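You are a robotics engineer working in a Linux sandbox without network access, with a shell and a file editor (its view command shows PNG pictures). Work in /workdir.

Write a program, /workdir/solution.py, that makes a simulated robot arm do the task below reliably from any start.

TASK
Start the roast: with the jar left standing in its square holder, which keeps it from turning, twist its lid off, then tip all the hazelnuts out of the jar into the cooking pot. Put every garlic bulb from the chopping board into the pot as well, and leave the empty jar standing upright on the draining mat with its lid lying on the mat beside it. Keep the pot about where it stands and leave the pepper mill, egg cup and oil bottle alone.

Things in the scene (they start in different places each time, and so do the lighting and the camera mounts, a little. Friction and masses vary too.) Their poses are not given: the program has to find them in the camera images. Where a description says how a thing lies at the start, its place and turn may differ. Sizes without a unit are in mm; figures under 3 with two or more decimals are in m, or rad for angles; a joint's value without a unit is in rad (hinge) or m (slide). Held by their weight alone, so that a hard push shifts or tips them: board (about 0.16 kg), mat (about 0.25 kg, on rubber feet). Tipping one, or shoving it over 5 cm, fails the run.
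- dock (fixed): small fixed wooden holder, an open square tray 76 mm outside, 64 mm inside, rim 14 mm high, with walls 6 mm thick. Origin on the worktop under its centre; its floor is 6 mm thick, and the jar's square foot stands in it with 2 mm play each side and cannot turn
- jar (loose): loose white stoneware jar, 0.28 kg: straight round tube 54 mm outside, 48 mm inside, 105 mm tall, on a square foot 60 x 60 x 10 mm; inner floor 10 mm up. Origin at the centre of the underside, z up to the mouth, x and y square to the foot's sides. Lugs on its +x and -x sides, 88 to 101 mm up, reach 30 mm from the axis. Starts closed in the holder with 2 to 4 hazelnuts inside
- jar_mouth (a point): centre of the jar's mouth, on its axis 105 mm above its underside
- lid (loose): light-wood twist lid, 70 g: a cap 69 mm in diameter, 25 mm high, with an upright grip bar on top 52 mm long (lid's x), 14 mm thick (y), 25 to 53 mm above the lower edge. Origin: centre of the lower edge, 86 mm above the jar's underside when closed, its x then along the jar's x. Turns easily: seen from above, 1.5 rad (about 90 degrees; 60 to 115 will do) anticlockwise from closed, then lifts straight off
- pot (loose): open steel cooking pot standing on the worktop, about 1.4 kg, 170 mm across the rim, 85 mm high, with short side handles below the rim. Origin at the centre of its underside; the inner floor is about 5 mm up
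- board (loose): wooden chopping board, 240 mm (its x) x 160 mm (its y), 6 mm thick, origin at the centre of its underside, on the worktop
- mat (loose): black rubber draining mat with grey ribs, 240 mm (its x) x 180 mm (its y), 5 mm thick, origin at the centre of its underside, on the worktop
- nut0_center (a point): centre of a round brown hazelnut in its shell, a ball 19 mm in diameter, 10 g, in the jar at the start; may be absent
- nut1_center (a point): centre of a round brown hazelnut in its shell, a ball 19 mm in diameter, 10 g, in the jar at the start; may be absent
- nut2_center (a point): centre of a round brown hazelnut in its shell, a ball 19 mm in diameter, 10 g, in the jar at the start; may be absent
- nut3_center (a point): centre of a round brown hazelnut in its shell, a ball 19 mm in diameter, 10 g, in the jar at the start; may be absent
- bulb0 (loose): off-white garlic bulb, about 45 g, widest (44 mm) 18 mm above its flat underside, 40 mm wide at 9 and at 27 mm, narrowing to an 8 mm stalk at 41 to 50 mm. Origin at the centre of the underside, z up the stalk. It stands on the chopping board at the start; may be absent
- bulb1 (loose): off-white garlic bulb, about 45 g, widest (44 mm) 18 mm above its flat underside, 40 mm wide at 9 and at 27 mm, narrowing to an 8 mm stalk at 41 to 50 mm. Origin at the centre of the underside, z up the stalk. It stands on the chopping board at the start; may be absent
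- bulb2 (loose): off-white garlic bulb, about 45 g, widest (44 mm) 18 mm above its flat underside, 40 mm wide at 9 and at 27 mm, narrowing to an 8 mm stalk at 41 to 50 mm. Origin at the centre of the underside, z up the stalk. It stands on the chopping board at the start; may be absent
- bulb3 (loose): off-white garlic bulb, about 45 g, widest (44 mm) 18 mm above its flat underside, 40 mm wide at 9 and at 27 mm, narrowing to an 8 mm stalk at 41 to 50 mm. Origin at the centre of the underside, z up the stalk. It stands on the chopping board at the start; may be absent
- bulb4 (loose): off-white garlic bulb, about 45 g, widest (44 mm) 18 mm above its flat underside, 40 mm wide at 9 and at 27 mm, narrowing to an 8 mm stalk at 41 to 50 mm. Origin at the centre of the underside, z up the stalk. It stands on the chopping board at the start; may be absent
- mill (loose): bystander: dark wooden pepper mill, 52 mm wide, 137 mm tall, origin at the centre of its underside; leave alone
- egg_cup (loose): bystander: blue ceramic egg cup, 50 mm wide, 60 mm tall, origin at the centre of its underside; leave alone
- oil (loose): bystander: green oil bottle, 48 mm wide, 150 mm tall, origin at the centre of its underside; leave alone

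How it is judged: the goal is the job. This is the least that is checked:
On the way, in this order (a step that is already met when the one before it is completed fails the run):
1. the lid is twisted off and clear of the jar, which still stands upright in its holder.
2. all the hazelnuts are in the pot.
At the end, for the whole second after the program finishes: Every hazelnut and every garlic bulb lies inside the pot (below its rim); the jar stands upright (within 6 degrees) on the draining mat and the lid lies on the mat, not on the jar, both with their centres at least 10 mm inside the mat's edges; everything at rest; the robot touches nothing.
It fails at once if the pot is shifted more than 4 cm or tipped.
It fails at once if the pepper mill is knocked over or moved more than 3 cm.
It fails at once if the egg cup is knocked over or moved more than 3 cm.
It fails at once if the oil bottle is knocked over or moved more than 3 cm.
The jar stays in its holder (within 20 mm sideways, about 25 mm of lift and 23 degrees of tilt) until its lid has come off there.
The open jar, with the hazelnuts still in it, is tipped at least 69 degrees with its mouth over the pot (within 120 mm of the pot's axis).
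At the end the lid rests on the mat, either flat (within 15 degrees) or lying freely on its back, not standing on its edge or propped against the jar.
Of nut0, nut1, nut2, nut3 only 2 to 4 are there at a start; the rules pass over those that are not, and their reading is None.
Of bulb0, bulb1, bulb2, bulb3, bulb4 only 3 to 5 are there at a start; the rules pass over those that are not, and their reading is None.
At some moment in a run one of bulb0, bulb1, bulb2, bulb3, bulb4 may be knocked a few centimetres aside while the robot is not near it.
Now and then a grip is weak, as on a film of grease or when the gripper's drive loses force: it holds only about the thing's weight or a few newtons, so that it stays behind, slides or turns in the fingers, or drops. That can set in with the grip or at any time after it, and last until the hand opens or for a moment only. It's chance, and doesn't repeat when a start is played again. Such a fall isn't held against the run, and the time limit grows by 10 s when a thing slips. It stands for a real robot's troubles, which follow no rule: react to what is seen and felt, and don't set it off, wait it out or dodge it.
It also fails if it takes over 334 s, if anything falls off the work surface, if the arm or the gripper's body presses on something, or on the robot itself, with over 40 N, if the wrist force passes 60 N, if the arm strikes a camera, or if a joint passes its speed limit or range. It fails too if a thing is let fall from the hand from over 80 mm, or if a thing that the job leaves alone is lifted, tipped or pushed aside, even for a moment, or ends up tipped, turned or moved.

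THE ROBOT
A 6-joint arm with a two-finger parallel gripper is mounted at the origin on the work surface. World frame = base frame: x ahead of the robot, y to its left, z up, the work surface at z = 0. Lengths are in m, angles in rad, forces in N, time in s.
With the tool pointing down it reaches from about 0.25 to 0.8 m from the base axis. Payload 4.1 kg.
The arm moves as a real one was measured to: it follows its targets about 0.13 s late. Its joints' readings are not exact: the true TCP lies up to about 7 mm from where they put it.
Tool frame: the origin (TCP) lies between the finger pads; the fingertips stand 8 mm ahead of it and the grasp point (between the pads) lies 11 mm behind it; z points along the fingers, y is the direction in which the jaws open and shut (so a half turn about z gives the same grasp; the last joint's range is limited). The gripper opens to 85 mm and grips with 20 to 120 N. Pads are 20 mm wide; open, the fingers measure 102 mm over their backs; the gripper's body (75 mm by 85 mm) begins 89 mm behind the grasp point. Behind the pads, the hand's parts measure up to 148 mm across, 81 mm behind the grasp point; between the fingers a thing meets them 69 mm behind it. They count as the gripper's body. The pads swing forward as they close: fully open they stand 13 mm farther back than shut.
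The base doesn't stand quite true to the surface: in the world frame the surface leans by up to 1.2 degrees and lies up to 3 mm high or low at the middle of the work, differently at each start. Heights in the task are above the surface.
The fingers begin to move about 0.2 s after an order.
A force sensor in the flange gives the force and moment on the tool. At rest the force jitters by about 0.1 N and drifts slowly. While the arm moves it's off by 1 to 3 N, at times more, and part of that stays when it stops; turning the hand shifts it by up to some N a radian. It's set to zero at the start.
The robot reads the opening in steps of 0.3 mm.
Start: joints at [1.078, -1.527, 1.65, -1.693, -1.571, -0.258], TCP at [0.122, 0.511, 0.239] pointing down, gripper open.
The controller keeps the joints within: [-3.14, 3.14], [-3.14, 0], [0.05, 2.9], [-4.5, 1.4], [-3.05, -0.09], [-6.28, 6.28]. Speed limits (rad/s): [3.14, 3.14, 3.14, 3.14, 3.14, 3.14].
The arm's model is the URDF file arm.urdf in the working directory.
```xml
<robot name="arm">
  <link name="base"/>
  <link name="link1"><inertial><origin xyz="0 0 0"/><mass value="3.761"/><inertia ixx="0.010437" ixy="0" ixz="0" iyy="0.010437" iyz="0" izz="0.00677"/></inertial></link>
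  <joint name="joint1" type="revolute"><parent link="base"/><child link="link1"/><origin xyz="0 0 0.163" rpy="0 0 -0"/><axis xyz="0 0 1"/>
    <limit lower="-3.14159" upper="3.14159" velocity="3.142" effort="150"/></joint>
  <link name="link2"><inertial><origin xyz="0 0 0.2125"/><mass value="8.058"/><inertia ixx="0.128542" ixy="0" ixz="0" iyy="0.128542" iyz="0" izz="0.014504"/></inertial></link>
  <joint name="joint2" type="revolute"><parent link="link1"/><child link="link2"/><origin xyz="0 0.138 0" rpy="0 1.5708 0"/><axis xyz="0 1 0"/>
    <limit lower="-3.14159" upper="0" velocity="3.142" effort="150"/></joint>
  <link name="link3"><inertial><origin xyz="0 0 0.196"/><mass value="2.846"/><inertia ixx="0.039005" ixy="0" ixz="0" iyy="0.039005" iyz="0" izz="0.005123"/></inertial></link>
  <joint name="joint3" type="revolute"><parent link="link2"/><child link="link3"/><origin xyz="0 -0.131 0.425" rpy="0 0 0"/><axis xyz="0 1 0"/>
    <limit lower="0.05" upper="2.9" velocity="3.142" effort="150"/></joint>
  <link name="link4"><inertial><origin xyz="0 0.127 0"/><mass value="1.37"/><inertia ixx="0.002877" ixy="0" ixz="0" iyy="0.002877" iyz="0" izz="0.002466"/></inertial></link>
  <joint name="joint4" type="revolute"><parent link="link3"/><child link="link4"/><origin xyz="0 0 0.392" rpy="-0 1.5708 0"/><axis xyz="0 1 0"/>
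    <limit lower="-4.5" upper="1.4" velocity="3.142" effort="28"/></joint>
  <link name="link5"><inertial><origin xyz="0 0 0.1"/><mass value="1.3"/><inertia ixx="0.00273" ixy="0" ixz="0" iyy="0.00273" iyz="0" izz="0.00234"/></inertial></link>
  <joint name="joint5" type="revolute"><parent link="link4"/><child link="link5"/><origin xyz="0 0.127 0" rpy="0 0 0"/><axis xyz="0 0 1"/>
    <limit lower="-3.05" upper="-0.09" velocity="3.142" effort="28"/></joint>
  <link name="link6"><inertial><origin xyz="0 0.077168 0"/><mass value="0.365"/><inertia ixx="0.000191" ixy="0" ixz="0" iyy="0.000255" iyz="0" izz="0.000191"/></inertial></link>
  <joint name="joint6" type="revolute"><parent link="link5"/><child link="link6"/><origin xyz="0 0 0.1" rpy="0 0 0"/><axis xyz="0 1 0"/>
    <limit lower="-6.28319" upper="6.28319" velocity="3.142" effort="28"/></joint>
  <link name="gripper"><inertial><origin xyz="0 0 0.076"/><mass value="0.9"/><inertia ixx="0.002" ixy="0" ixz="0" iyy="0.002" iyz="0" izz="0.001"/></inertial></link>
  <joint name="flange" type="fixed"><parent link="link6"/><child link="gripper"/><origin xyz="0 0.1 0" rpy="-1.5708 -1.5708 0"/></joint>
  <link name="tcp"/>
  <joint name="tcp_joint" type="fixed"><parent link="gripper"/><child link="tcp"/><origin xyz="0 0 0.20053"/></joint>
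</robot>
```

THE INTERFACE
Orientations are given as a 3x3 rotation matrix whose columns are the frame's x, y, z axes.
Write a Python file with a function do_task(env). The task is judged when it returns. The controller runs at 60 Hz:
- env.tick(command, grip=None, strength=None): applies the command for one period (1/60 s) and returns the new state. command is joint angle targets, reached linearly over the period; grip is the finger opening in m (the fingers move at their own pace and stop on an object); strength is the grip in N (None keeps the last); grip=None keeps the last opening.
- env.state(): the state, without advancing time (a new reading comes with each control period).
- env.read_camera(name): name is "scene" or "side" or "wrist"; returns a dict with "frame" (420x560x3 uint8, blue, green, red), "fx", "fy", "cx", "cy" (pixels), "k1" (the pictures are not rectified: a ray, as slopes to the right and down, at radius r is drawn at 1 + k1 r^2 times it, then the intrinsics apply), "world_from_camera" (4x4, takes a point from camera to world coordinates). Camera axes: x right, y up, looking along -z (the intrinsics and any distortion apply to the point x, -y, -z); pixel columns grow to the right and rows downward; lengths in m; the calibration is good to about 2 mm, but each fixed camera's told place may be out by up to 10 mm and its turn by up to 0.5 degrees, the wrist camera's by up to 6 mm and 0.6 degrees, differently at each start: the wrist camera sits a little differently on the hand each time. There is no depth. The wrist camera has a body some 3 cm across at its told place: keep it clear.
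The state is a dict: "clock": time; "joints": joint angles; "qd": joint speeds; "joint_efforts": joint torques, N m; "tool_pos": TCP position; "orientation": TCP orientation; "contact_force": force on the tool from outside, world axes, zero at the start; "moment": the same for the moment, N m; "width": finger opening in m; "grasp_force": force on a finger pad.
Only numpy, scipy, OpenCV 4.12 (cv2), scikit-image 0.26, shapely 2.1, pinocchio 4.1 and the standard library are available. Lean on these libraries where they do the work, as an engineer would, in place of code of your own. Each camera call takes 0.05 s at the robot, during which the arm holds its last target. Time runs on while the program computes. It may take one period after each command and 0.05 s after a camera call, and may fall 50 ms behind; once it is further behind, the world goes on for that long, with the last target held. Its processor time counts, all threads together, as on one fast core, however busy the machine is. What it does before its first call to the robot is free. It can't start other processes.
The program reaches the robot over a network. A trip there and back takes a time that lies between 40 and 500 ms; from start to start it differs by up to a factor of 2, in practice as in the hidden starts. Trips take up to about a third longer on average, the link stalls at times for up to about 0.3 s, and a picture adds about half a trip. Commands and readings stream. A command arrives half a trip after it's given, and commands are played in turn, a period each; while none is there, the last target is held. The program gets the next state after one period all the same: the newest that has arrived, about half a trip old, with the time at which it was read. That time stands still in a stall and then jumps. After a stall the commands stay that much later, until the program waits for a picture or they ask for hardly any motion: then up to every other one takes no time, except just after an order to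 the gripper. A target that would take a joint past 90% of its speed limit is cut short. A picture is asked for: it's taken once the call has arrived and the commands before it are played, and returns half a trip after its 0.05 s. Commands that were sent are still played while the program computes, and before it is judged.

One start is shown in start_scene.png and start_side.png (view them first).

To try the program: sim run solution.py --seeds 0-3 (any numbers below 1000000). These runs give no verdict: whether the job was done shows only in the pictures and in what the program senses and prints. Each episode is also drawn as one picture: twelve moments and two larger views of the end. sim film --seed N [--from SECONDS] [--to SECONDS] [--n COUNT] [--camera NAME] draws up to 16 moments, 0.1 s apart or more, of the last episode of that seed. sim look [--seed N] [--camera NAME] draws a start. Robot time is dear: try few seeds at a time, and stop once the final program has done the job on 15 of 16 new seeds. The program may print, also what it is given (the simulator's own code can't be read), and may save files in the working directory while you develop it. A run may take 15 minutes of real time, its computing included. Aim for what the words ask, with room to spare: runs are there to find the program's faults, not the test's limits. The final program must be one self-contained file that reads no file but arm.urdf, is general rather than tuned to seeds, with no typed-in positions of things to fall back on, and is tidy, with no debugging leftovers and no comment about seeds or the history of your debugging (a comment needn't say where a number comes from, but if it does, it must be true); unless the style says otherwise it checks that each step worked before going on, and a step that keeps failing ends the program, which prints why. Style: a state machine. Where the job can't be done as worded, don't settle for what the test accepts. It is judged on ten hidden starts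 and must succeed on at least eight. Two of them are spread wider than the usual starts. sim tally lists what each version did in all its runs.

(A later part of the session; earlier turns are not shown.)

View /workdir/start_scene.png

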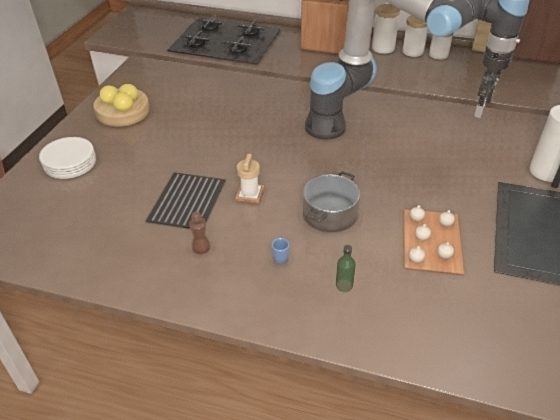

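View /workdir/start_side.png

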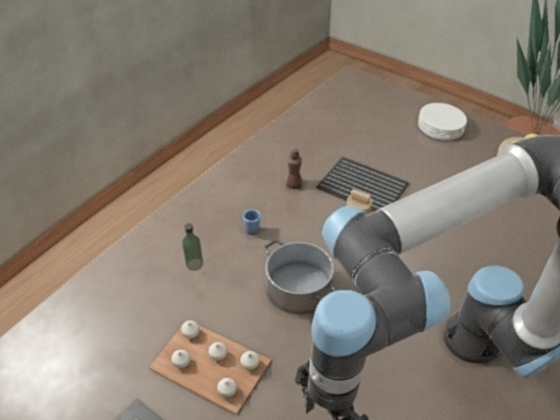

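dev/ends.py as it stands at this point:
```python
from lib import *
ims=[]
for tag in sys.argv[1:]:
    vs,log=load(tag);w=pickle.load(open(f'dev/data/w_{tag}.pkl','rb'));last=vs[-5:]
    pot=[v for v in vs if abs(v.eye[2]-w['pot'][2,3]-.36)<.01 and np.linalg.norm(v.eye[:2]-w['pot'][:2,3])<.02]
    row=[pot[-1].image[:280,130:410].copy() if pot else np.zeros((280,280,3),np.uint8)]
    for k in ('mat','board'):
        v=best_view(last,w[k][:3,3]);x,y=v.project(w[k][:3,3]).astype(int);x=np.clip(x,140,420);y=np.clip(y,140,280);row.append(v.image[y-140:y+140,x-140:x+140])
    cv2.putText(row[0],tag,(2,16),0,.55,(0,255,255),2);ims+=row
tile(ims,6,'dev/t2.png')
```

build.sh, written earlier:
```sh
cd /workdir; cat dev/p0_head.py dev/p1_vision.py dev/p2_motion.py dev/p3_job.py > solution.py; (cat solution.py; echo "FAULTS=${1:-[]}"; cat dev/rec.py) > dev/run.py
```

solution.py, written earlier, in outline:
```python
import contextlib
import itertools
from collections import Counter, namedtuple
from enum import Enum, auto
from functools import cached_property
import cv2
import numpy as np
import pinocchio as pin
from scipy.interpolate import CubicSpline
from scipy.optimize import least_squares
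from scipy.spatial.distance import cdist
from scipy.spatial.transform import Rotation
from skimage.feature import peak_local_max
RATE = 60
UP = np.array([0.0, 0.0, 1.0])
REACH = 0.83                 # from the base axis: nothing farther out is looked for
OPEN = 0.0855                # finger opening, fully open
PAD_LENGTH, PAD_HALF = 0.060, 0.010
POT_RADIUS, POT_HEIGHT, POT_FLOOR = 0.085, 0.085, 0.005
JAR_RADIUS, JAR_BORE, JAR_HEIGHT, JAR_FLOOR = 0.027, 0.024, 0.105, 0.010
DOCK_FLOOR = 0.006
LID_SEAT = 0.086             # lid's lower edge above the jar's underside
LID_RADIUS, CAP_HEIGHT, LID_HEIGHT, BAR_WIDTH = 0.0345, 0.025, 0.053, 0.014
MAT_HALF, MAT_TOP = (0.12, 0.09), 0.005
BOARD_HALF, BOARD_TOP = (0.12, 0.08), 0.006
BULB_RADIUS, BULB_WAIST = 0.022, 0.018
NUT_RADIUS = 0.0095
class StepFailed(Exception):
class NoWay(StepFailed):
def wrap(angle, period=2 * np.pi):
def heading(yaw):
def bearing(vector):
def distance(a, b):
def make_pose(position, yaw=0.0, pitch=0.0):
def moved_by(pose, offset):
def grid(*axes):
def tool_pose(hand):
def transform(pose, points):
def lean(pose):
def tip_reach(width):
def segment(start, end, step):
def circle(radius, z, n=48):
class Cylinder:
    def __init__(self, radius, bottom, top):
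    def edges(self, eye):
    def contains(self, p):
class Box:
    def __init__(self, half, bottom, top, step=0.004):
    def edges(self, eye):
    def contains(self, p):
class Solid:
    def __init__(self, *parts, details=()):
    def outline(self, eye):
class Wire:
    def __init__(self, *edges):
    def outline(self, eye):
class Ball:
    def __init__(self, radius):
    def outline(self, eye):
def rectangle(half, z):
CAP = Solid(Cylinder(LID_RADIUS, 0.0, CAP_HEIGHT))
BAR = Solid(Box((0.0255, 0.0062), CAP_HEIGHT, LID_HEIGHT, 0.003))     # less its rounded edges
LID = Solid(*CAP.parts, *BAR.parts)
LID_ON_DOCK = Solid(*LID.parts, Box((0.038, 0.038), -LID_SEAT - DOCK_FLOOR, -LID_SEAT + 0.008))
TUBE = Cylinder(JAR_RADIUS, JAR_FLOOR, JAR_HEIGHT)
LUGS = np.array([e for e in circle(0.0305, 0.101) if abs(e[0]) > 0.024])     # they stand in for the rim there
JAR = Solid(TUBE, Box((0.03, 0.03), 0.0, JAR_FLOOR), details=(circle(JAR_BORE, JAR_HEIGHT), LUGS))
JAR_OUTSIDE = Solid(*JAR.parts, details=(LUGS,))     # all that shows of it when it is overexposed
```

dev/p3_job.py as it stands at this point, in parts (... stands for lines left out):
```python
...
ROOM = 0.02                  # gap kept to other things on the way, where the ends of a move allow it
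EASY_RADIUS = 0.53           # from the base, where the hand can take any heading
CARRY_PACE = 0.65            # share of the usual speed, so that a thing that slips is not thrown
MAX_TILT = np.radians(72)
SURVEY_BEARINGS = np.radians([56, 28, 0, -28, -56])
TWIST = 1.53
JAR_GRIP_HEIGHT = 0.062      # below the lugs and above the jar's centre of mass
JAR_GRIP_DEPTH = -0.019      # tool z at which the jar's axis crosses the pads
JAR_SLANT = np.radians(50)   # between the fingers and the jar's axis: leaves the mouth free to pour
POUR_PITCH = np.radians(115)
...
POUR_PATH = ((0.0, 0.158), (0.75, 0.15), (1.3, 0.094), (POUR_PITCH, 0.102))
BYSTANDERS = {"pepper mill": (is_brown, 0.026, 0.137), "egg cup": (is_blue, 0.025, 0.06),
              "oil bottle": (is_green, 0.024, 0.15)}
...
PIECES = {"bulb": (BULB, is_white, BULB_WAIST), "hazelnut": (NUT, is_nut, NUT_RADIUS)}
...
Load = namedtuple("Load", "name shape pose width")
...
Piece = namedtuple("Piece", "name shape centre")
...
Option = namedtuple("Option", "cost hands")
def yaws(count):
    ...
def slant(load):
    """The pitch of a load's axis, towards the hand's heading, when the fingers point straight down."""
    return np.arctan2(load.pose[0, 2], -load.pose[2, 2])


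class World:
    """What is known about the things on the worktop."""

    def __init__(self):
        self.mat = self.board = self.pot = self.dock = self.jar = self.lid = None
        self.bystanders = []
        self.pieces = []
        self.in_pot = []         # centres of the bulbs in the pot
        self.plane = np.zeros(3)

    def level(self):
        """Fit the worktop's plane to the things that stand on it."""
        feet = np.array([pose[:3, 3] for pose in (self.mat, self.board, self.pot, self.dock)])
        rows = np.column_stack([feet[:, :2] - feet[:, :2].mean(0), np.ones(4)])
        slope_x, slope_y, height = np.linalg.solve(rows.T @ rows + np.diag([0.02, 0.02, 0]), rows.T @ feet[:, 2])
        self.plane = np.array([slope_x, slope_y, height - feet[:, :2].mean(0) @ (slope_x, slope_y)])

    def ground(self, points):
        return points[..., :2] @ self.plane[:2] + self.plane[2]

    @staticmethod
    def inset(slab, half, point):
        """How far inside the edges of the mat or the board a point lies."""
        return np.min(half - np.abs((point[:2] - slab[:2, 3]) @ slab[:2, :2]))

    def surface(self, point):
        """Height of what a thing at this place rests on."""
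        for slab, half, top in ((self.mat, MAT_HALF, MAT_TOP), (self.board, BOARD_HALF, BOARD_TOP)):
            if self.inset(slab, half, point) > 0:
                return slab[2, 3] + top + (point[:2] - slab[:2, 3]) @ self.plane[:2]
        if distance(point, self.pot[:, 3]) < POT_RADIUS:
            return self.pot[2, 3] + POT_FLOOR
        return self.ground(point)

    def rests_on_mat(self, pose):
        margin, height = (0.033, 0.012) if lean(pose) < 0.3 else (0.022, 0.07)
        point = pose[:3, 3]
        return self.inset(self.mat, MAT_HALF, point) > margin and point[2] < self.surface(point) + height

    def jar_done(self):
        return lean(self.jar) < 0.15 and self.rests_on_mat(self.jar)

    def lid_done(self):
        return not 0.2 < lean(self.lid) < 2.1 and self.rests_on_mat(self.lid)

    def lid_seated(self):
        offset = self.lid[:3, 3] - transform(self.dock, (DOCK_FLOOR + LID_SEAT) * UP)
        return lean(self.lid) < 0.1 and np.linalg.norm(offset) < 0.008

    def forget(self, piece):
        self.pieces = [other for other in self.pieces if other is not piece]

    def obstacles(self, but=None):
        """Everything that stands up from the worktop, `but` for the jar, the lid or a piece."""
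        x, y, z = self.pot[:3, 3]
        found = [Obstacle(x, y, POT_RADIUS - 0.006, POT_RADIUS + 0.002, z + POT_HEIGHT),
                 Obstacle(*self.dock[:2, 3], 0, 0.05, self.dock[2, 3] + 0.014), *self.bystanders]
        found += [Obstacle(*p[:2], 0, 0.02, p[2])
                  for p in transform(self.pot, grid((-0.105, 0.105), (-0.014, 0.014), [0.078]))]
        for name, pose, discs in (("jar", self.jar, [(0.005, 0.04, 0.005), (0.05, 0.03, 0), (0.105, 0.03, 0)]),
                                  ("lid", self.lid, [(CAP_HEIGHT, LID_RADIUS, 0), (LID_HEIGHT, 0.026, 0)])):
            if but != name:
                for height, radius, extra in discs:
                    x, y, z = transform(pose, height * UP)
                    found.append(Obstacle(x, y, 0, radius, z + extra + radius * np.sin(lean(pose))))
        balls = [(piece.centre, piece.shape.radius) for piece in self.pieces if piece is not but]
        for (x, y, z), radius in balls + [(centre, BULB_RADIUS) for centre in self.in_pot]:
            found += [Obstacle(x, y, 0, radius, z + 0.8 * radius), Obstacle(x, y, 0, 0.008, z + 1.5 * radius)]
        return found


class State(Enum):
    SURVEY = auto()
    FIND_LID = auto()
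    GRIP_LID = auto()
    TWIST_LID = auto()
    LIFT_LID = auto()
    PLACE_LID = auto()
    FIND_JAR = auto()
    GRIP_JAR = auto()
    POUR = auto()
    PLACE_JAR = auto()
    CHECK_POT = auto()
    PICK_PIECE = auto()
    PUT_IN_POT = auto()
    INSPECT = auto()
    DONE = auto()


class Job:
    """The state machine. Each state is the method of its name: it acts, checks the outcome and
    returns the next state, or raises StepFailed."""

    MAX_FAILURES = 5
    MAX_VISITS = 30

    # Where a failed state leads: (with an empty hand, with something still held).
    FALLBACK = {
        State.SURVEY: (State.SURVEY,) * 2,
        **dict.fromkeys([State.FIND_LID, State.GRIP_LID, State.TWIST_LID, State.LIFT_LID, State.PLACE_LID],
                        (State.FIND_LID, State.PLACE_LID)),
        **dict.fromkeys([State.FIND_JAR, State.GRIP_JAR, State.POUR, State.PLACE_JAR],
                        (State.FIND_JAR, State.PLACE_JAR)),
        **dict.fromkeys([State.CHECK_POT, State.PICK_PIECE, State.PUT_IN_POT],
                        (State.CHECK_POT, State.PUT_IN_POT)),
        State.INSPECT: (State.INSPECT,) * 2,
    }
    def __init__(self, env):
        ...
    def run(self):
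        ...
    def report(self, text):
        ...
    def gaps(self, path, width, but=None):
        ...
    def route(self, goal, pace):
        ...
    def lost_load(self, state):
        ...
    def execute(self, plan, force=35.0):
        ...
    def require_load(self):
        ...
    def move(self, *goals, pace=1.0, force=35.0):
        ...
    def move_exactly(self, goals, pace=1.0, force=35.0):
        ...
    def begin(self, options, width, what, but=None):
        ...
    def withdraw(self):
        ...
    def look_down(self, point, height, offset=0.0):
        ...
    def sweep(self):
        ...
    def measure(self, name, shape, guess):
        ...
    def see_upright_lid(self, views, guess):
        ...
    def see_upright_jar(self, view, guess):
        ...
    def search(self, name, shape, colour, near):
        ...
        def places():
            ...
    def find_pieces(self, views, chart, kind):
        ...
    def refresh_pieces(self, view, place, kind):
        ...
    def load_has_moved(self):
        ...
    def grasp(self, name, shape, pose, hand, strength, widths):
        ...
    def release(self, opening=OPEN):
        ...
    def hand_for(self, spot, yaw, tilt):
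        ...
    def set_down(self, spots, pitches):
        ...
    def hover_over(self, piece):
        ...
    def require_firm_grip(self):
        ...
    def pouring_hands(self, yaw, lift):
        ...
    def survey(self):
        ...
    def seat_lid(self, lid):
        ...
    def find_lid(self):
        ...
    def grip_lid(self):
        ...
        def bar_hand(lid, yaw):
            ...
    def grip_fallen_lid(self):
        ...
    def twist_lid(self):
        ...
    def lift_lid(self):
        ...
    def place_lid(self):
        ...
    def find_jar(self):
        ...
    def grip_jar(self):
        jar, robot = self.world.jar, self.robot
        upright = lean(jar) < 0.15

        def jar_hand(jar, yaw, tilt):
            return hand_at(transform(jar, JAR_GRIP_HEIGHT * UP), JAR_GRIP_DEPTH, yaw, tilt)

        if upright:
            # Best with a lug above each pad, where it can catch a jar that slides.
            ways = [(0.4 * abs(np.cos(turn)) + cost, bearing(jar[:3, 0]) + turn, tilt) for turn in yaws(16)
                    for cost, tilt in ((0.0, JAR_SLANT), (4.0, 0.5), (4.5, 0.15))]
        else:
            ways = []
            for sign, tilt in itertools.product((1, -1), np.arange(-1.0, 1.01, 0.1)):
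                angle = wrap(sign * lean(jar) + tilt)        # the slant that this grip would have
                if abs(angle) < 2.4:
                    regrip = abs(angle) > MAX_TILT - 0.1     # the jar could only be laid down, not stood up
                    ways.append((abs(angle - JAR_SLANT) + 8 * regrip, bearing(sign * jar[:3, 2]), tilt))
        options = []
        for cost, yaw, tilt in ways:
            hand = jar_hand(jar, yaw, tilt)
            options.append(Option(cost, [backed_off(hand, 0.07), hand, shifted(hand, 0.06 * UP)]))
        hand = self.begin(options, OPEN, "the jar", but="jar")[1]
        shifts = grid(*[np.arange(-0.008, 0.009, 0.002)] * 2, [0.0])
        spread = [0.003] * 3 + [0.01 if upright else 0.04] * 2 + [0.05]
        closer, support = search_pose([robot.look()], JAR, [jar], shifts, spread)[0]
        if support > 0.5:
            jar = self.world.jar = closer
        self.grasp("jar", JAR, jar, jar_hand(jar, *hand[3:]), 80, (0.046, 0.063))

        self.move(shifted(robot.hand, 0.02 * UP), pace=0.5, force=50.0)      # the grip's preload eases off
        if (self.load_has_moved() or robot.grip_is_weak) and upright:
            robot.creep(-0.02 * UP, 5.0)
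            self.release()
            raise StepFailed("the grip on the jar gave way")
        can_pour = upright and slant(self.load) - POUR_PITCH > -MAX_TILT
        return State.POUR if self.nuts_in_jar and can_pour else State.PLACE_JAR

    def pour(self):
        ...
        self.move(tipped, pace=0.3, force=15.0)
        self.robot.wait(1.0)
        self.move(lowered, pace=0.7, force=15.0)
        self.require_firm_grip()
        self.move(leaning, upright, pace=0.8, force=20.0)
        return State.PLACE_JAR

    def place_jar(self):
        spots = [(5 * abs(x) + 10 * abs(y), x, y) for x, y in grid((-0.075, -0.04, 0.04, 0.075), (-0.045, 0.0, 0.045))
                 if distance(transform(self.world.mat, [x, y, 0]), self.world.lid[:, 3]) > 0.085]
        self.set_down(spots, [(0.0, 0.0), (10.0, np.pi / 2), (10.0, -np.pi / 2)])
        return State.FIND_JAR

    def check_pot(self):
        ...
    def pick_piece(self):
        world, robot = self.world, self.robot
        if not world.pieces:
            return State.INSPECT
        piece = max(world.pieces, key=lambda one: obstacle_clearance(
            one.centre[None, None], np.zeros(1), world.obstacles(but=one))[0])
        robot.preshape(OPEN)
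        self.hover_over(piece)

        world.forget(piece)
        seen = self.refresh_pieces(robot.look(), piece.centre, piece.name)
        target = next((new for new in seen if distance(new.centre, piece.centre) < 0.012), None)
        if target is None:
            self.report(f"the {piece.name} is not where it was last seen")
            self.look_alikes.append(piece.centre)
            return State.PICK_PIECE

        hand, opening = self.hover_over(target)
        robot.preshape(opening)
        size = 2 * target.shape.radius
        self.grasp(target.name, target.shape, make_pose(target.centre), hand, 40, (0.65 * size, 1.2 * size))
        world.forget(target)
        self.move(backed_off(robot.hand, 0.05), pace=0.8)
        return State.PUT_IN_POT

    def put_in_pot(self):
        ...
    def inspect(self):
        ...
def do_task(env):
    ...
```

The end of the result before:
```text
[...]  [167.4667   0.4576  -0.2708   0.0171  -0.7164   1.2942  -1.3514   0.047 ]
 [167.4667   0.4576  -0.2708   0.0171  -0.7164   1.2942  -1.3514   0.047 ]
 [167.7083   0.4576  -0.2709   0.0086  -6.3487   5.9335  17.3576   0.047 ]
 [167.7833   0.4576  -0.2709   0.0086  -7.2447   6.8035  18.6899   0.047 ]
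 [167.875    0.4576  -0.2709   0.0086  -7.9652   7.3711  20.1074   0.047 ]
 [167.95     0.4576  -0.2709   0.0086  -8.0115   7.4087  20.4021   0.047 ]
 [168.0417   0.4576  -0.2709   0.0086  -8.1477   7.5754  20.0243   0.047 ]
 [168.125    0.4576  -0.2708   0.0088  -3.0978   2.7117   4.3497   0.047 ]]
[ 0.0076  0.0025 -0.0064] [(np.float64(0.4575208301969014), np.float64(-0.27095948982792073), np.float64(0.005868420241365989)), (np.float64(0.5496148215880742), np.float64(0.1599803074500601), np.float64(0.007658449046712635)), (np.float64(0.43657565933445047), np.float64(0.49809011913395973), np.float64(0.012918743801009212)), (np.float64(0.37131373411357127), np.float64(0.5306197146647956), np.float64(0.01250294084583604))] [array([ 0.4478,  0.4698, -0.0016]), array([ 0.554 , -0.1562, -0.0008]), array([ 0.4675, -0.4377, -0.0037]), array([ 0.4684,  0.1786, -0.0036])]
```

```bash
cd /workdir; cat > dev/creeps.py <<'E'
import pickle,numpy as np,glob,os
from scipy.ndimage import label,uniform_filter1d
for f in sorted(glob.glob('dev/data/r_*.pkl'),key=os.path.getmtime)[-24:]:
    shots,log=pickle.load(open(f,'rb'))
    if log.ndim<2 or len(log)<3000: continue
    t,z,fz,w=log[:,0],log[:,3],log[:,6],log[:,10]
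    out=[]
    # openings of a loaded hand
    for i in np.flatnonzero((np.diff(w)>0.0008)&(log[:-1,11]>=0)&(np.r_[np.zeros(30),log[:-31,11]]>15)):
        if out and t[i]-out[-1][0]<2: continue
        if not (abs(w[i]-.0116)<.004 or abs(w[i]-.051)<.004): continue
        k=max(0,i-420);zz=z[k:i];v=-(zz[:-12]-zz[12:])*5
        fast=np.flatnonzero(np.abs(v)>0.012)
        if not len(fast): continue
        j=k+fast[-1]+22
        out.append((t[i],'%s travel %.1f Fmax %.0f'%('lid' if w[i]<.03 else 'jar',1e3*(z[j]-z[i-10]),(fz[k:i]-fz[k]).max())))
    print(f[-10:-4],[o[1] for o in out])
E
python dev/creeps.py
```

```text
906615 ['lid travel 13.0 Fmax 21', 'jar travel 11.7 Fmax 22']
785750 ['lid travel 11.0 Fmax 33', 'jar travel 8.1 Fmax 16', 'jar travel 0.0 Fmax 15', 'jar travel -0.0 Fmax 18']
861769 ['lid travel 7.6 Fmax 13', 'jar travel 8.6 Fmax 15', 'jar travel 8.9 Fmax 17', 'jar travel 0.0 Fmax 22', 'jar travel -0.0 Fmax 14', 'jar travel 0.0 Fmax 9']
765386 ['lid travel 8.8 Fmax 12', 'jar travel 5.9 Fmax 18', 'jar travel 0.0 Fmax 10', 'jar travel -0.0 Fmax 23', 'jar travel -0.0 Fmax 21']
904350 ['lid travel 9.9 Fmax 21', 'jar travel 5.3 Fmax 13', 'jar travel 0.0 Fmax 22', 'jar travel 0.0 Fmax 29', 'jar travel -0.0 Fmax 24', 'jar travel -0.0 Fmax 23']
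728034 ['lid travel 14.9 Fmax 13', 'jar travel 8.9 Fmax 10', 'jar travel -0.0 Fmax 29', 'jar travel -0.0 Fmax 12', 'jar travel 0.0 Fmax 21', 'jar travel 0.0 Fmax 4', 'jar travel 0.0 Fmax 12']
760712 ['lid travel 9.2 Fmax 15', 'jar travel 8.8 Fmax 15', 'jar travel 5.5 Fmax 12', 'jar travel -0.0 Fmax 11', 'jar travel 0.0 Fmax 27', 'jar travel -0.0 Fmax 24', 'jar travel 0.0 Fmax 9', 'jar travel -0.0 Fmax 18']
705182 ['lid travel -58.6 Fmax 14', 'jar travel -0.1 Fmax 27', 'jar travel 18.8 Fmax 21', 'jar travel 7.8 Fmax 11', 'jar travel 0.0 Fmax 11', 'jar travel -0.2 Fmax 20', 'jar travel 0.0 Fmax 19']
826580 ['lid travel 0.0 Fmax 7', 'jar travel 0.0 Fmax 23', 'jar travel 5.7 Fmax 15', 'jar travel -0.0 Fmax 19', 'jar travel 0.0 Fmax 20', 'jar travel 0.0 Fmax 26', 'jar travel 0.0 Fmax 12']
778866 ['lid travel 9.9 Fmax 11', 'lid travel 10.2 Fmax 17', 'jar travel 9.6 Fmax 1', 'jar travel 0.2 Fmax 5', 'jar travel 11.0 Fmax 13', 'jar travel 0.0 Fmax 25', 'jar travel 0.0 Fmax 18', 'jar travel 0.0 Fmax 18']
694460 ['lid travel 8.7 Fmax 10', 'lid travel 22.6 Fmax 13', 'lid travel 7.8 Fmax 19', 'jar travel 12.0 Fmax 10', 'jar travel 1.0 Fmax 8', 'jar travel 6.6 Fmax 0', 'jar travel -0.0 Fmax 22', 'jar travel 0.0 Fmax 8', 'jar travel -0.0 Fmax 5', 'jar travel 0.0 Fmax 23', 'jar travel 0.0 Fmax 24', 'lid travel -0.0 Fmax 23', 'lid travel 0.0 Fmax 13', 'lid travel -0.0 Fmax 26']
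681227 ['lid travel 9.2 Fmax 17', 'jar travel 0.0 Fmax 11', 'jar travel 9.5 Fmax 23', 'jar travel 0.0 Fmax 27', 'jar travel 0.0 Fmax 31', 'jar travel -0.0 Fmax 28', 'jar travel 0.0 Fmax 23']
783029 ['lid travel 10.6 Fmax 14', 'jar travel 7.2 Fmax 9', 'jar travel 0.0 Fmax 24', 'jar travel -0.0 Fmax 20', 'jar travel -0.0 Fmax 10', 'jar travel 0.0 Fmax 15']
831070 ['lid travel 7.4 Fmax 15', 'jar travel 9.4 Fmax 18', 'jar travel 0.0 Fmax 30', 'jar travel 0.0 Fmax 9', 'jar travel -0.0 Fmax 21', 'jar travel 0.0 Fmax 23']
905554 ['lid travel 9.7 Fmax 23', 'jar travel -0.1 Fmax 16', 'jar travel 8.4 Fmax 21', 'jar travel 0.0 Fmax 17', 'jar travel 0.0 Fmax 22', 'jar travel -0.0 Fmax 19']
782336 ['lid travel 8.3 Fmax 10', 'jar travel 11.4 Fmax 25', 'jar travel 0.0 Fmax 31', 'jar travel -0.0 Fmax 25', 'jar travel 0.0 Fmax 8', 'jar travel 0.0 Fmax 22', 'jar travel 0.0 Fmax 9']
901083 ['lid travel 9.1 Fmax 16', 'jar travel 5.0 Fmax 13', 'jar travel 5.9 Fmax 15', 'jar travel 0.0 Fmax 7', 'jar travel 0.0 Fmax 23', 'jar travel 0.0 Fmax 20']
701500 ['lid travel 9.0 Fmax 20', 'jar travel 9.8 Fmax 17', 'jar travel 0.0 Fmax 8', 'jar travel 0.0 Fmax 20', 'jar travel 0.0 Fmax 25', 'jar travel 0.0 Fmax 20']
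792507 ['lid travel -0.2 Fmax 9', 'lid travel -32.5 Fmax 14', 'jar travel 11.8 Fmax 3', 'jar travel 4.4 Fmax 10', 'jar travel 5.5 Fmax 11', 'jar travel -0.0 Fmax 12', 'jar travel 0.0 Fmax 22', 'jar travel 0.0 Fmax 8', 'jar travel 0.0 Fmax 21', 'jar travel -0.0 Fmax 26']
760958 ['lid travel 0.0 Fmax 9', 'jar travel 10.1 Fmax 14', 'jar travel 7.7 Fmax 12', 'jar travel -0.0 Fmax 10', 'jar travel -0.0 Fmax 19', 'jar travel -0.0 Fmax 23', 'jar travel 0.0 Fmax 27']
966107 ['lid travel -0.0 Fmax 11', 'jar travel 17.7 Fmax 1', 'jar travel 11.4 Fmax 14', 'jar travel -0.0 Fmax 1', 'jar travel -0.0 Fmax 3', 'jar travel -0.0 Fmax 0', 'jar travel -0.0 Fmax 5']
885654 ['lid travel 8.4 Fmax 14', 'jar travel 10.9 Fmax 21', 'jar travel 0.0 Fmax 19', 'jar travel 0.0 Fmax 22', 'jar travel 0.0 Fmax 24']
766027 ['lid travel 8.3 Fmax 17', 'jar travel 10.1 Fmax 25', 'jar travel -0.0 Fmax 31', 'jar travel -0.0 Fmax 16', 'jar travel -0.0 Fmax 21', 'jar travel -0.0 Fmax 22', 'jar travel 0.0 Fmax 20']
767845 ['lid travel 8.6 Fmax 16', 'jar travel -0.9 Fmax 1', 'jar travel 9.1 Fmax 13', 'jar travel 0.1 Fmax 13', 'jar travel 7.7 Fmax 9', 'jar travel 0.0 Fmax 8', 'jar travel 0.0 Fmax 28', 'jar travel 0.0 Fmax 28']
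```

```bash
cd /workdir; cat > dev/q.py <<'E'
import pickle,sys;sys.path.insert(0,'.')
from solution import *
shots,log=pickle.load(open('dev/data/r_767845.pkl','rb'));w=pickle.load(open('dev/data/w_767845.pkl','rb'))
np.set_printoptions(precision=4,suppress=True,linewidth=200)
K=Kinematics();i=np.searchsorted(log[:,0],167.95);h=K.hand(log[i,12:18].astype(float));print(h,log[i,4:10],log[i-40,4:10])
T=tool_pose(h);print('pot yaw',bearing(w['pot'][:3,0]));
for p in transform(w['pot'],grid((-0.12,0.12),(-0.02,0.02),[0.075])):print(transform(np.linalg.inv(T),p))
print('pot',transform(np.linalg.inv(T),w['pot'][:3,3]),'F tool',T[:3,:3].T@log[i,4:7],'M tool',T[:3,:3].T@(log[i,7:10]-log[i-40,7:10]))
for y in(-.03,.03):print(World.inset(w['board'],BOARD_HALF,transform(T,[0,y,0])))
m=(log[:,0]>173)&(log[:,0]<174.2);print(log[m][::3,[0,1,2,3,4,5,6,10]])
E
python dev/q.py; sim film --seed 26 --from 167 --to 168.2 --n 4 --camera side
```

```text
[ 0.4576 -0.2709  0.0086 -0.8553  0.0006] [-8.3744  7.5943 20.5629  1.96    2.7998 -0.2892] [ 0.2587  0.2477 -1.3742 -0.0179 -0.0161 -0.0276]
pot yaw 0.999944710585227
[ 0.1853  0.2115 -0.0626]
[ 0.1469  0.2227 -0.0626]
[ 0.118  -0.0189 -0.0626]
[ 0.0796 -0.0076 -0.0627]
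pot [0.1324 0.1019 0.0124] F tool [-11.2135   1.3389 -20.5694] M tool [-0.8279 -3.34    0.2611]
-0.031064019089426617
-0.08097288619204528
[[173.0083   0.4576  -0.271    0.091   -0.5363  -0.4747   0.575    0.0758]
 [173.0583   0.4576  -0.271    0.0892  -0.1904  -0.5387   0.2312   0.0682]
 [173.1083   0.4576  -0.271    0.0865  -1.0082   0.4553   0.1194   0.0608]
 [173.15     0.4576  -0.271    0.0834  -1.6096  -0.0295   0.0971   0.0546]
 [173.2083   0.4577  -0.2711   0.0782   0.2939   1.7611  -0.0631   0.0475]
 [173.25     0.4577  -0.2711   0.0736   1.2953   1.5775   1.3121   0.047 ]
 [173.3083   0.4577  -0.2711   0.0664   0.2924   1.6825  -0.3055   0.047 ]
 [173.35     0.4577  -0.2711   0.0608   0.346    0.1885  -1.293    0.047 ]
 [173.4      0.4577  -0.2711   0.0538  -0.6004  -1.8904  -0.5294   0.047 ]
 [173.45     0.4576  -0.271    0.0466   1.3417  -0.8197  -0.8355   0.047 ]
 [173.5083   0.4576  -0.271    0.0385  -0.5096   0.4965  -0.035    0.047 ]
 [173.5583   0.4576  -0.271    0.0319  -0.5741  -1.0499  -0.5436   0.047 ]
 [173.6083   0.4575  -0.2709   0.0259  -0.4867  -1.2133   0.434    0.047 ]
 [173.6417   0.4575  -0.2709   0.0223   0.1244  -0.6968  -0.0071   0.047 ]
 [173.7083   0.4575  -0.2709   0.0164  -0.2629   0.9364  -0.7296   0.047 ]
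 [173.75     0.4574  -0.2709   0.0136  -0.883    0.1413  -0.4256   0.047 ]
 [173.7917   0.4575  -0.2709   0.0115  -0.1872   0.4049  -0.7706   0.047 ]
 [173.85     0.4574  -0.2709   0.0095  -0.0969   0.8093  -0.5064   0.047 ]
 [173.8917   0.4574  -0.2709   0.0087  -3.1213   3.0517  12.4828   0.047 ]
 [173.8917   0.4574  -0.2709   0.0087  -3.1213   3.0517  12.4828   0.047 ]
 [173.8917   0.4574  -0.2709   0.0087  -3.1213   3.0517  12.4828   0.047 ]
 [173.8917   0.4574  -0.2709   0.0087  -3.1213   3.0517  12.4828   0.047 ]
 [174.1083   0.4575  -0.271    0.0086  -7.9662   8.7192  20.5542   0.047 ]
 [174.15     0.4575  -0.271    0.0086  -8.051    8.5373  20.8214   0.047 ]]
picture: /workdir/pics/part_2_26.png
```

```bash
cd /workdir; python - <<'E'
def sub(f,a,b):
    s=open(f).read(); assert s.count(a)==1,(f,a,s.count(a)); open(f,'w').write(s.replace(a,b))
j='dev/p3_job.py'
sub(j,'''        robot.preshape(opening)
        size =''','''        robot.preshape(opening)
        if target.name == "hazelnut":        # too small to take the worktop's height from pictures
            self.move(shifted(hand, 0.012 * UP), pace=0.5, force=12.0)
            robot.creep(-0.02 * UP, 4.0)
            hand = shifted(robot.hand, 0.005 * UP)
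        size =''')
sub(j,'''        can_pour = upright and slant(self.load) - POUR_PITCH > -MAX_TILT
        return State.POUR if self.nuts_in_jar and can_pour else State.PLACE_JAR
''','''        if not self.nuts_in_jar or slant(self.load) - POUR_PITCH < -MAX_TILT:
            return State.PLACE_JAR
        if upright:
            return State.POUR
        return State.DRAIN_JAR if distance(hand, self.world.pot[:, 3]) < POT_RADIUS else State.PLACE_JAR
''')
sub(j,'''    def place_jar(self):''','''    def drain_jar(self):
        """Empty a jar that had fallen over in the pot before it is carried off on its side."""
        self.move(self.pouring_hands(self.robot.hand[3], 0.0)[-1], pace=0.3, force=15.0)
        self.robot.wait(1.5)
        self.require_firm_grip()
        return State.PLACE_JAR

    def place_jar(self):''')
sub(j,"    POUR = auto()\n","    POUR = auto()\n    DRAIN_JAR = auto()\n")
sub(j,"State.POUR, State.PLACE_JAR],","State.POUR, State.DRAIN_JAR, State.PLACE_JAR],")
E
sh dev/build.sh "[['pour',1,8.0,'drop']]"; sim run dev/run.py --seeds 26 > dev/out.txt; grep -v -E "printed|drawn" dev/out.txt | cut -c1-420; sim tally | tail -2; python dev/ends.py $(grep -oP "tag \K\d+" dev/out.txt)
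```

View /workdir/dev/t2.png

```text
seed 26: ran (168.18 s, 8.06 s of it while the program computed)
  peaks (forces smoothed over 0.04 s; joint_speed as a share of its limit): {'wrist_N': 22.51, 'joint_speed': 0.63}
    [ 38.3 s] 4 hazelnuts in the jar
       >> inject ['pour', 1, 8.0, 'drop'] t=52.4 [ 0.4679 -0.4366  0.0757]
    [ 54.2 s] POUR failed: the jar slipped out of the hand
    [ 61.5 s] found the jar, leaning 92 degrees
    [ 88.8 s] found the jar, leaning 91 degrees
    [106.5 s] 0 hazelnuts in the jar
    [109.9 s] 4 hazelnuts and 0 bulbs in the pot
    [121.9 s] 4 hazelnuts and 1 bulbs in the pot
    [134.4 s] 4 hazelnuts and 2 bulbs in the pot
    [157.6 s] 4 hazelnuts and 3 bulbs in the pot
    [166.8 s] done
    tag 767845 survey@0 find_lid@17 grip_lid@19 twist_lid@22 lift_lid@25 place_lid@27 find_lid@35 find_jar@36 grip_jar@38 pour@44 find_jar@56 grip_jar@62 drain_jar@68 place_jar@73 find_jar@84 grip_jar@89 place_jar@96 find_jar@104 check_pot@106 pick_piece@110 put_in_pot@116 check_pot@120 pick_piece@122 put_in_pot@128 check_pot@133 pick_piece@134 inspect@134 pick_piece@143 put_in_pot@151 check_pot@156 pick_piece@158 in
1 run
version 18, dev/run.py: 1 runs, on seeds 26; peak wrist force 22 N, highest fall 22 mm, largest shift of a thing to be left alone 1 mm
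The program as it stands hasn't run.
```

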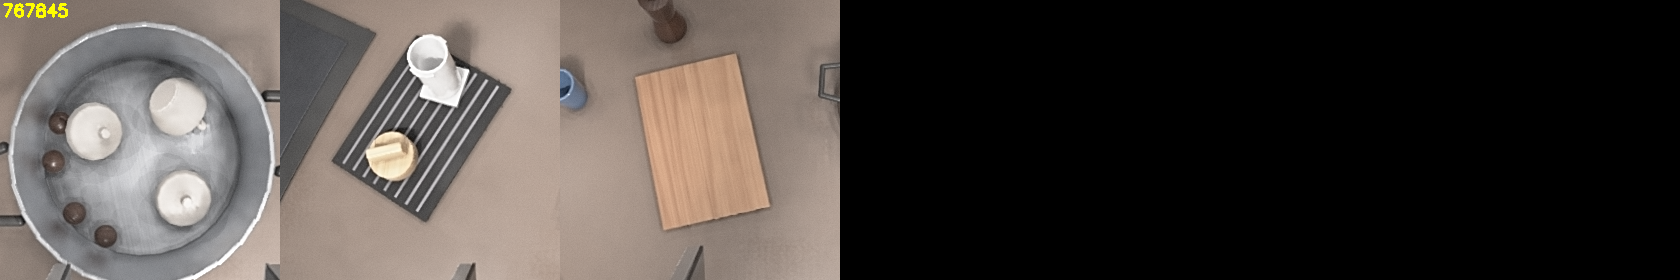

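```bash
cd /workdir; sh dev/build.sh "[['pour',1,8.0,'drop']];Job.drain_jar=lambda s:State.PLACE_JAR"; sim run dev/run.py --seeds 26 > dev/out.txt; grep -v -E "printed|drawn" dev/out.txt | cut -c1-200; python dev/ends.py $(grep -oP "tag \K\d+" dev/out.txt); sh dev/build.sh
```

View /workdir/pics/film_43_22.png

```text
seed 26: ran (217.85 s, 8.57 s of it while the program computed)
  peaks (forces smoothed over 0.04 s; joint_speed as a share of its limit): {'wrist_N': 27.54, 'joint_speed': 0.63}
    [ 38.0 s] 4 hazelnuts in the jar
       >> inject ['pour', 1, 8.0, 'drop'] t=52.2 [ 0.468  -0.4368  0.0758]
    [ 54.0 s] POUR failed: the jar slipped out of the hand
    [ 61.3 s] found the jar, leaning 91 degrees
    [ 84.4 s] found the jar, leaning 91 degrees
    [101.6 s] 0 hazelnuts in the jar
    [104.9 s] 1 hazelnuts and 0 bulbs in the pot
    [117.0 s] 1 hazelnuts and 1 bulbs in the pot
    [129.7 s] 1 hazelnuts and 2 bulbs in the pot
    [152.8 s] 1 hazelnuts and 3 bulbs in the pot
    [161.5 s] PICK_PIECE failed: there is no room for the fingers round a hazelnut
    [166.5 s] 1 hazelnuts and 3 bulbs in the pot
    [176.5 s] PICK_PIECE failed: the hand met something in its way
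    [180.5 s] 1 hazelnuts and 3 bulbs in the pot
    [189.7 s] PICK_PIECE failed: the hand met something in its way
    [193.6 s] 1 hazelnuts and 3 bulbs in the pot
    [202.8 s] PICK_PIECE failed: the hand met something in its way
    [206.8 s] 1 hazelnuts and 3 bulbs in the pot
    [216.4 s] PICK_PIECE failed: the hand met something in its way
    [216.4 s] giving up: PICK_PIECE keeps failing
    tag 767845 survey@0 find_lid@17 grip_lid@18 twist_lid@22 lift_lid@25 place_lid@26 find_lid@34 find_jar@36 grip_jar@38 pour@43 find_jar@56 grip_jar@61 drain_jar@68 place_jar@68 find_jar@79 grip_jar
1 run
```

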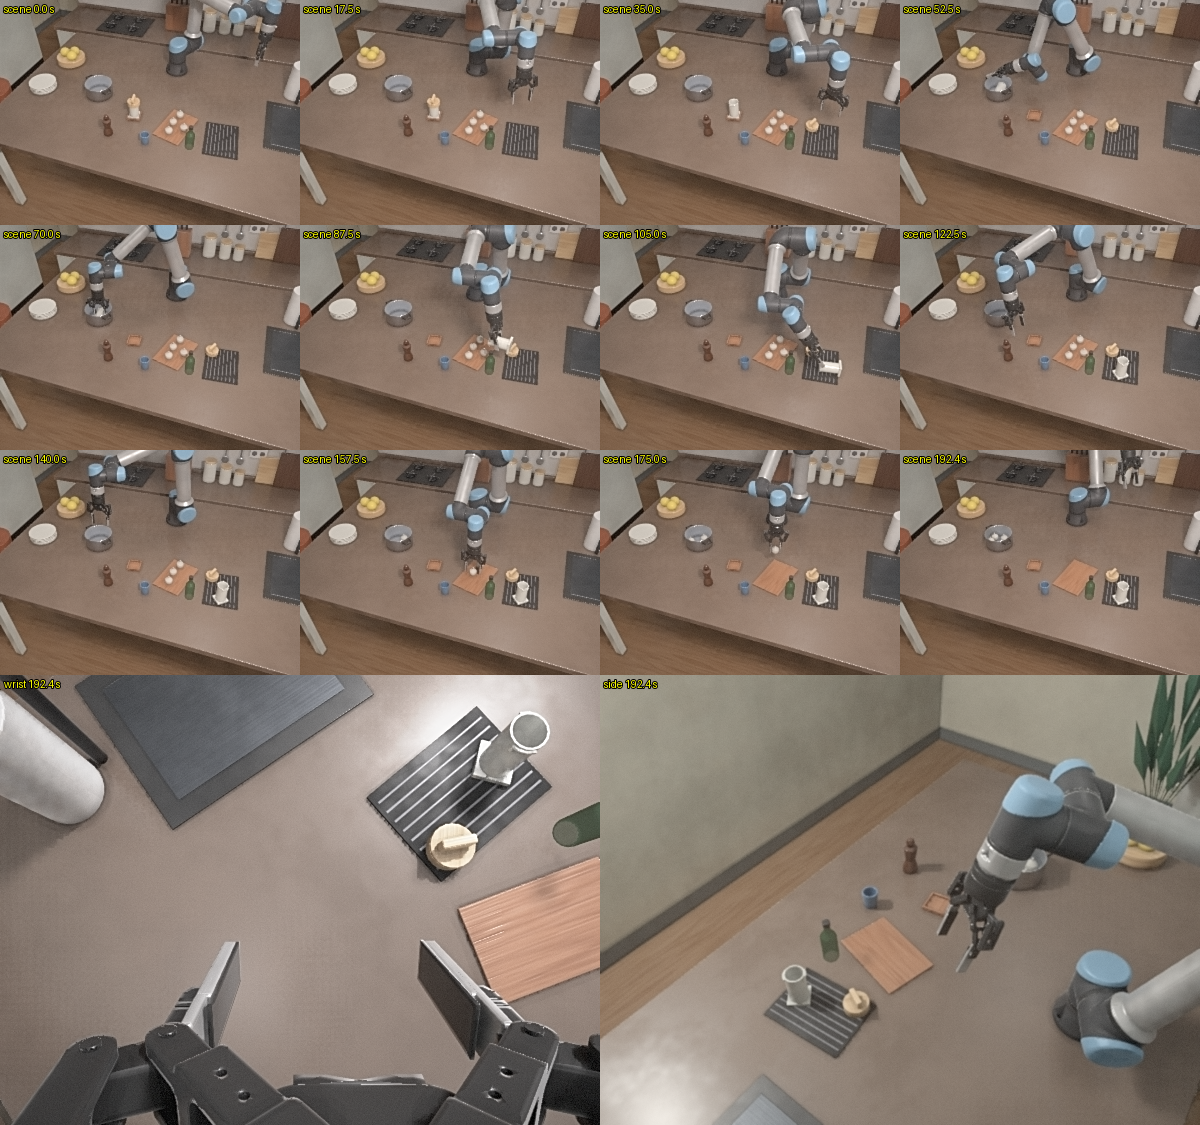

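```bash
cd /workdir; python - <<'E'
import pickle,numpy as np
shots,log=pickle.load(open('dev/data/r_767845.pkl','rb'))
np.set_printoptions(precision=4,suppress=True,linewidth=200)
m=(log[:,0]>171.5)&(log[:,0]<177);print(log[m][::8,[0,1,2,3,4,5,6,10]])
E
python dev/lib.py 767845 158 182
```

View /workdir/dev/t.png

```text
[[171.5083   0.5373   0.2047   0.0217  -0.1818  -0.0236   0.7068   0.047 ]
 [171.6333   0.5373   0.2047   0.0217  -0.6387  -0.1653   0.6751   0.047 ]
 [171.775    0.5373   0.2047   0.0216  -0.237    0.1214   0.8183   0.047 ]
 [171.9083   0.5373   0.2047   0.0213  -0.729   -0.1026   0.8444   0.047 ]
 [172.0333   0.5373   0.2047   0.0208  -0.3192  -0.5727   0.2964   0.047 ]
 [172.175    0.5373   0.2047   0.0202  -0.1057  -0.5365   0.5941   0.047 ]
 [172.3083   0.5373   0.2047   0.0196  -0.4307  -0.8628   0.3366   0.047 ]
 [172.4417   0.5373   0.2047   0.019   -0.3416  -0.7236   0.5491   0.047 ]
 [172.575    0.5374   0.2047   0.0184  -0.4271   0.304    0.3618   0.047 ]
 [172.7      0.5374   0.2047   0.0179  -0.3054  -0.173    0.6911   0.047 ]
 [172.8417   0.5374   0.2047   0.0172  -0.2189  -0.0933   0.2163   0.047 ]
 [172.975    0.5374   0.2047   0.0167   0.0504   0.1011   0.4905   0.047 ]
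 [173.1083   0.5374   0.2047   0.0161  -0.6549   0.3189   0.3017   0.047 ]
 [173.2333   0.5374   0.2047   0.0155  -0.6656   1.0117   0.1432   0.047 ]
 [173.3667   0.5374   0.2047   0.015   -0.2747   0.7029   0.5707   0.047 ]
 [173.5083   0.5374   0.2047   0.0143   0.0793   0.9265   0.3017   0.047 ]
 [173.625    0.5374   0.2047   0.0138   0.3216   0.1519   0.3848   0.047 ]
 [173.7667   0.5374   0.2047   0.0132  -0.0598   0.2045  -0.0544   0.047 ]
 [173.8917   0.5374   0.2047   0.0127   0.1714   0.4277   0.0172   0.047 ]
 [173.8917   0.5374   0.2047   0.0127   0.1714   0.4277   0.0172   0.047 ]
 [174.175    0.5374   0.2047   0.0118   0.4074   0.601   -0.4867   0.047 ]
 [174.3083   0.5374   0.2047   0.0115   0.5289   0.9148   0.6186   0.047 ]
 [174.4333   0.5374   0.2047   0.0111   0.266    0.8972   0.4615   0.047 ]
 [174.575    0.5374   0.2047   0.0106  -0.1755   0.8335  -0.25     0.047 ]
 [174.7      0.5374   0.2047   0.0101   0.1901   0.0252   0.0046   0.047 ]
 [174.8417   0.5374   0.2047   0.0094   0.0609   0.4963   0.5777   0.047 ]
 [174.9667   0.5374   0.2047   0.0089   0.1109   0.3316   0.6973   0.047 ]
 [175.1      0.5374   0.2047   0.0083  -0.6191   0.092    0.5333   0.047 ]
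 [175.2417   0.5374   0.2047   0.0077   0.1463   0.2772   0.3178   0.047 ]
 [175.375    0.5374   0.2047   0.0071   0.0087   0.2316   0.3733   0.047 ]
 [175.5083   0.5374   0.2047   0.0066   0.5902  -0.3856  -0.2198   0.047 ]
 [175.6417   0.5374   0.2047   0.006   -0.1729  -0.0978  -0.2687   0.047 ]
 [175.7667   0.5374   0.2047   0.0054   0.1962   0.1272  -0.1127   0.047 ]
 [175.9083   0.5375   0.2046   0.0052  -6.8457  -1.1773  12.8127   0.047 ]
 [176.025    0.5375   0.2046   0.0051 -10.6353  -1.9092  21.144    0.047 ]
 [176.175    0.5374   0.2046   0.0052  -7.6142  -0.9171  12.4844   0.047 ]
 [176.3083   0.5374   0.2047   0.006    0.5785   0.6786   0.2787   0.047 ]
 [176.4333   0.5374   0.2047   0.0086  -0.5167  -0.1476  -1.102    0.047 ]
 [176.575    0.5374   0.2047   0.0099  -0.1216  -0.3986  -1.4515   0.047 ]
 [176.7083   0.5374   0.2047   0.01     0.5229  -0.6508  -1.7566   0.047 ]
 [176.8417   0.5373   0.2046   0.0103   0.3212  -0.0048  -2.0178   0.047 ]
 [176.9583   0.5372   0.2046   0.0148   0.9547   0.9912  -2.9979   0.047 ]]
[(48, 159.4), (49, 161.1), (50, 166.5), (51, 169.7), (52, 180.4)]
```

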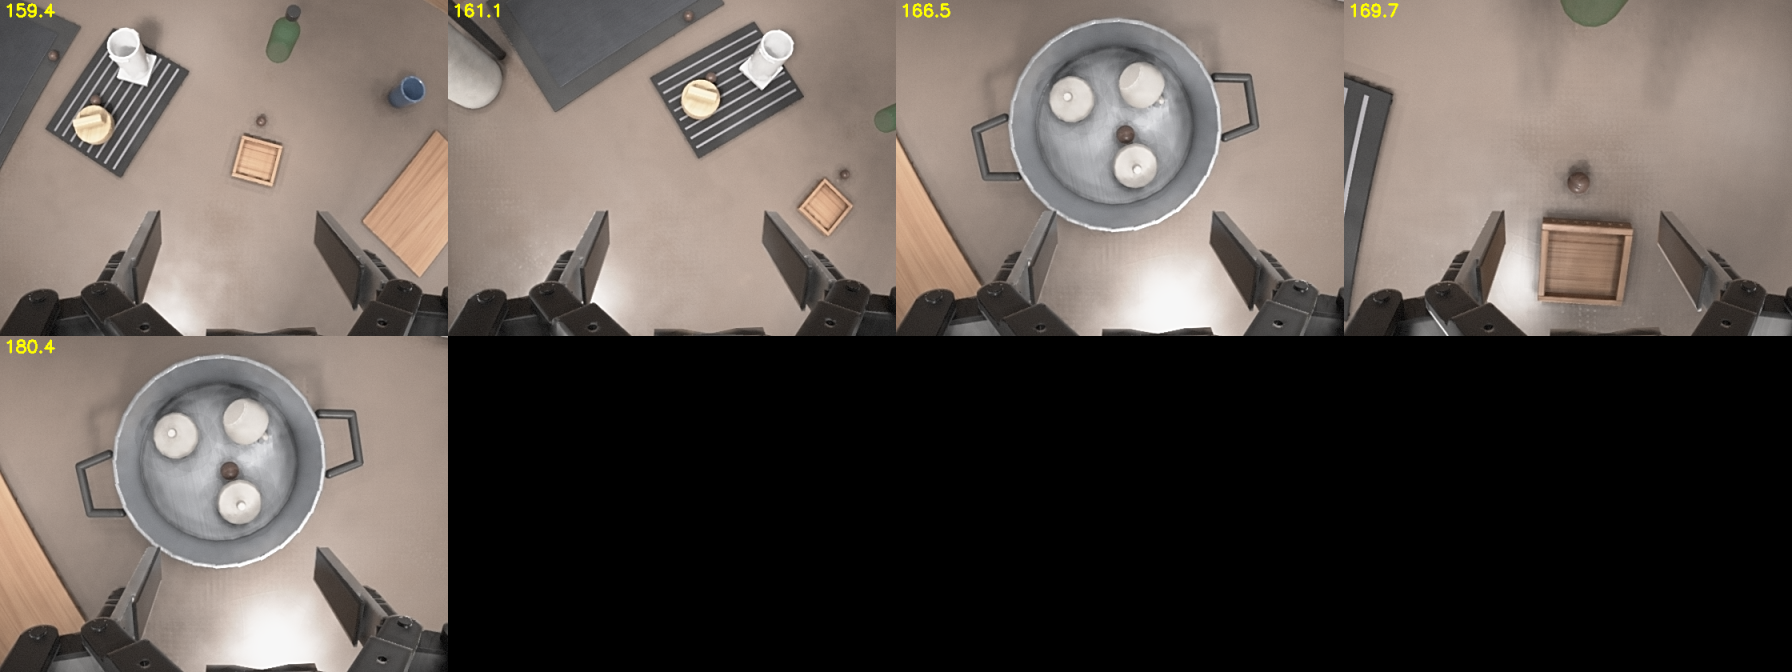

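```bash
cd /workdir; python - <<'E'
def sub(f,a,b):
    s=open(f).read(); assert s.count(a)==1,(f,a,s.count(a)); open(f,'w').write(s.replace(a,b))
j='dev/p3_job.py'
sub(j,'''            hand = shifted(robot.hand, 0.005 * UP)
''','''            hand = shifted(robot.hand, 0.005 * UP)
            self.move(hand, force=50.0)      # the touch eases off
''')
E
sh dev/build.sh "[['pour',1,8.0,'drop']];Job.drain_jar=lambda s:State.PLACE_JAR"; sim run dev/run.py --seeds 26 > dev/out.txt; grep -v -E "printed|drawn" dev/out.txt | cut -c1-200; python dev/ends.py $(grep -oP "tag \K\d+" dev/out.txt); sh dev/build.sh
```

```text
seed 26: stopped at 334.01 s: out of time (334.01 s, 18.62 s of it while the program computed)
  peaks (forces smoothed over 0.04 s; joint_speed as a share of its limit): {'wrist_N': 23.91, 'joint_speed': 0.63}
    [ 38.1 s] 4 hazelnuts in the jar
       >> inject ['pour', 1, 8.0, 'drop'] t=52.3 [ 0.468  -0.4366  0.0755]
    [ 54.1 s] POUR failed: the jar slipped out of the hand
    [ 61.5 s] found the jar, leaning 92 degrees
    [ 84.5 s] found the jar, leaning 91 degrees
    [102.2 s] 0 hazelnuts in the jar
    [105.5 s] 0 hazelnuts and 0 bulbs in the pot
    [117.6 s] 0 hazelnuts and 1 bulbs in the pot
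    [130.3 s] 0 hazelnuts and 2 bulbs in the pot
    [153.5 s] 0 hazelnuts and 3 bulbs in the pot
    [162.2 s] PICK_PIECE failed: there is no room for the fingers round a hazelnut
    [167.4 s] 0 hazelnuts and 3 bulbs in the pot
    [182.5 s] 1 hazelnuts and 3 bulbs in the pot
    [203.5 s] 2 hazelnuts and 3 bulbs in the pot
    [225.7 s] 3 hazelnuts and 3 bulbs in the pot
    [234.8 s] PICK_PIECE failed: there is no room for the fingers round a hazelnut
    [240.1 s] 3 hazelnuts and 3 bulbs in the pot
    [248.7 s] PICK_PIECE failed: there is no room for the fingers round a hazelnut
    [253.9 s] 3 hazelnuts and 3 bulbs in the pot
    [262.6 s] PICK_PIECE failed: there is no room for the fingers round a hazelnut
    [267.8 s] 3 hazelnuts and 3 bulbs in the pot
    [276.9 s] PICK_PIECE failed: there is no room for the fingers round a hazelnut
    [282.3 s] 3 hazelnuts and 3 bulbs in the pot
    [291.1 s] PICK_PIECE failed: there is no room for the fingers round a hazelnut
    [296.4 s] 3 hazelnuts and 3 bulbs in the pot
    [305.1 s] PICK_PIECE failed: there is no room for the fingers round a hazelnut
    [310.3 s] 3 hazelnuts and 3 bulbs in the pot
    [319.1 s] PICK_PIECE failed: there is no room for the fingers round a hazelnut
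    [324.3 s] 3 hazelnuts and 3 bulbs in the pot
    [333.0 s] PICK_PIECE failed: there is no room for the fingers round a hazelnut
    tag 767845 survey@0 find_lid@17 grip_lid@18 twist_lid@22 lift_lid@25 place_lid@26 find_lid@35 find_jar@36 grip_jar@38 pour@43 find_jar@56 grip_jar@62 drain_jar@68 place_jar@68 find_jar@79 grip_jar
1 run
```

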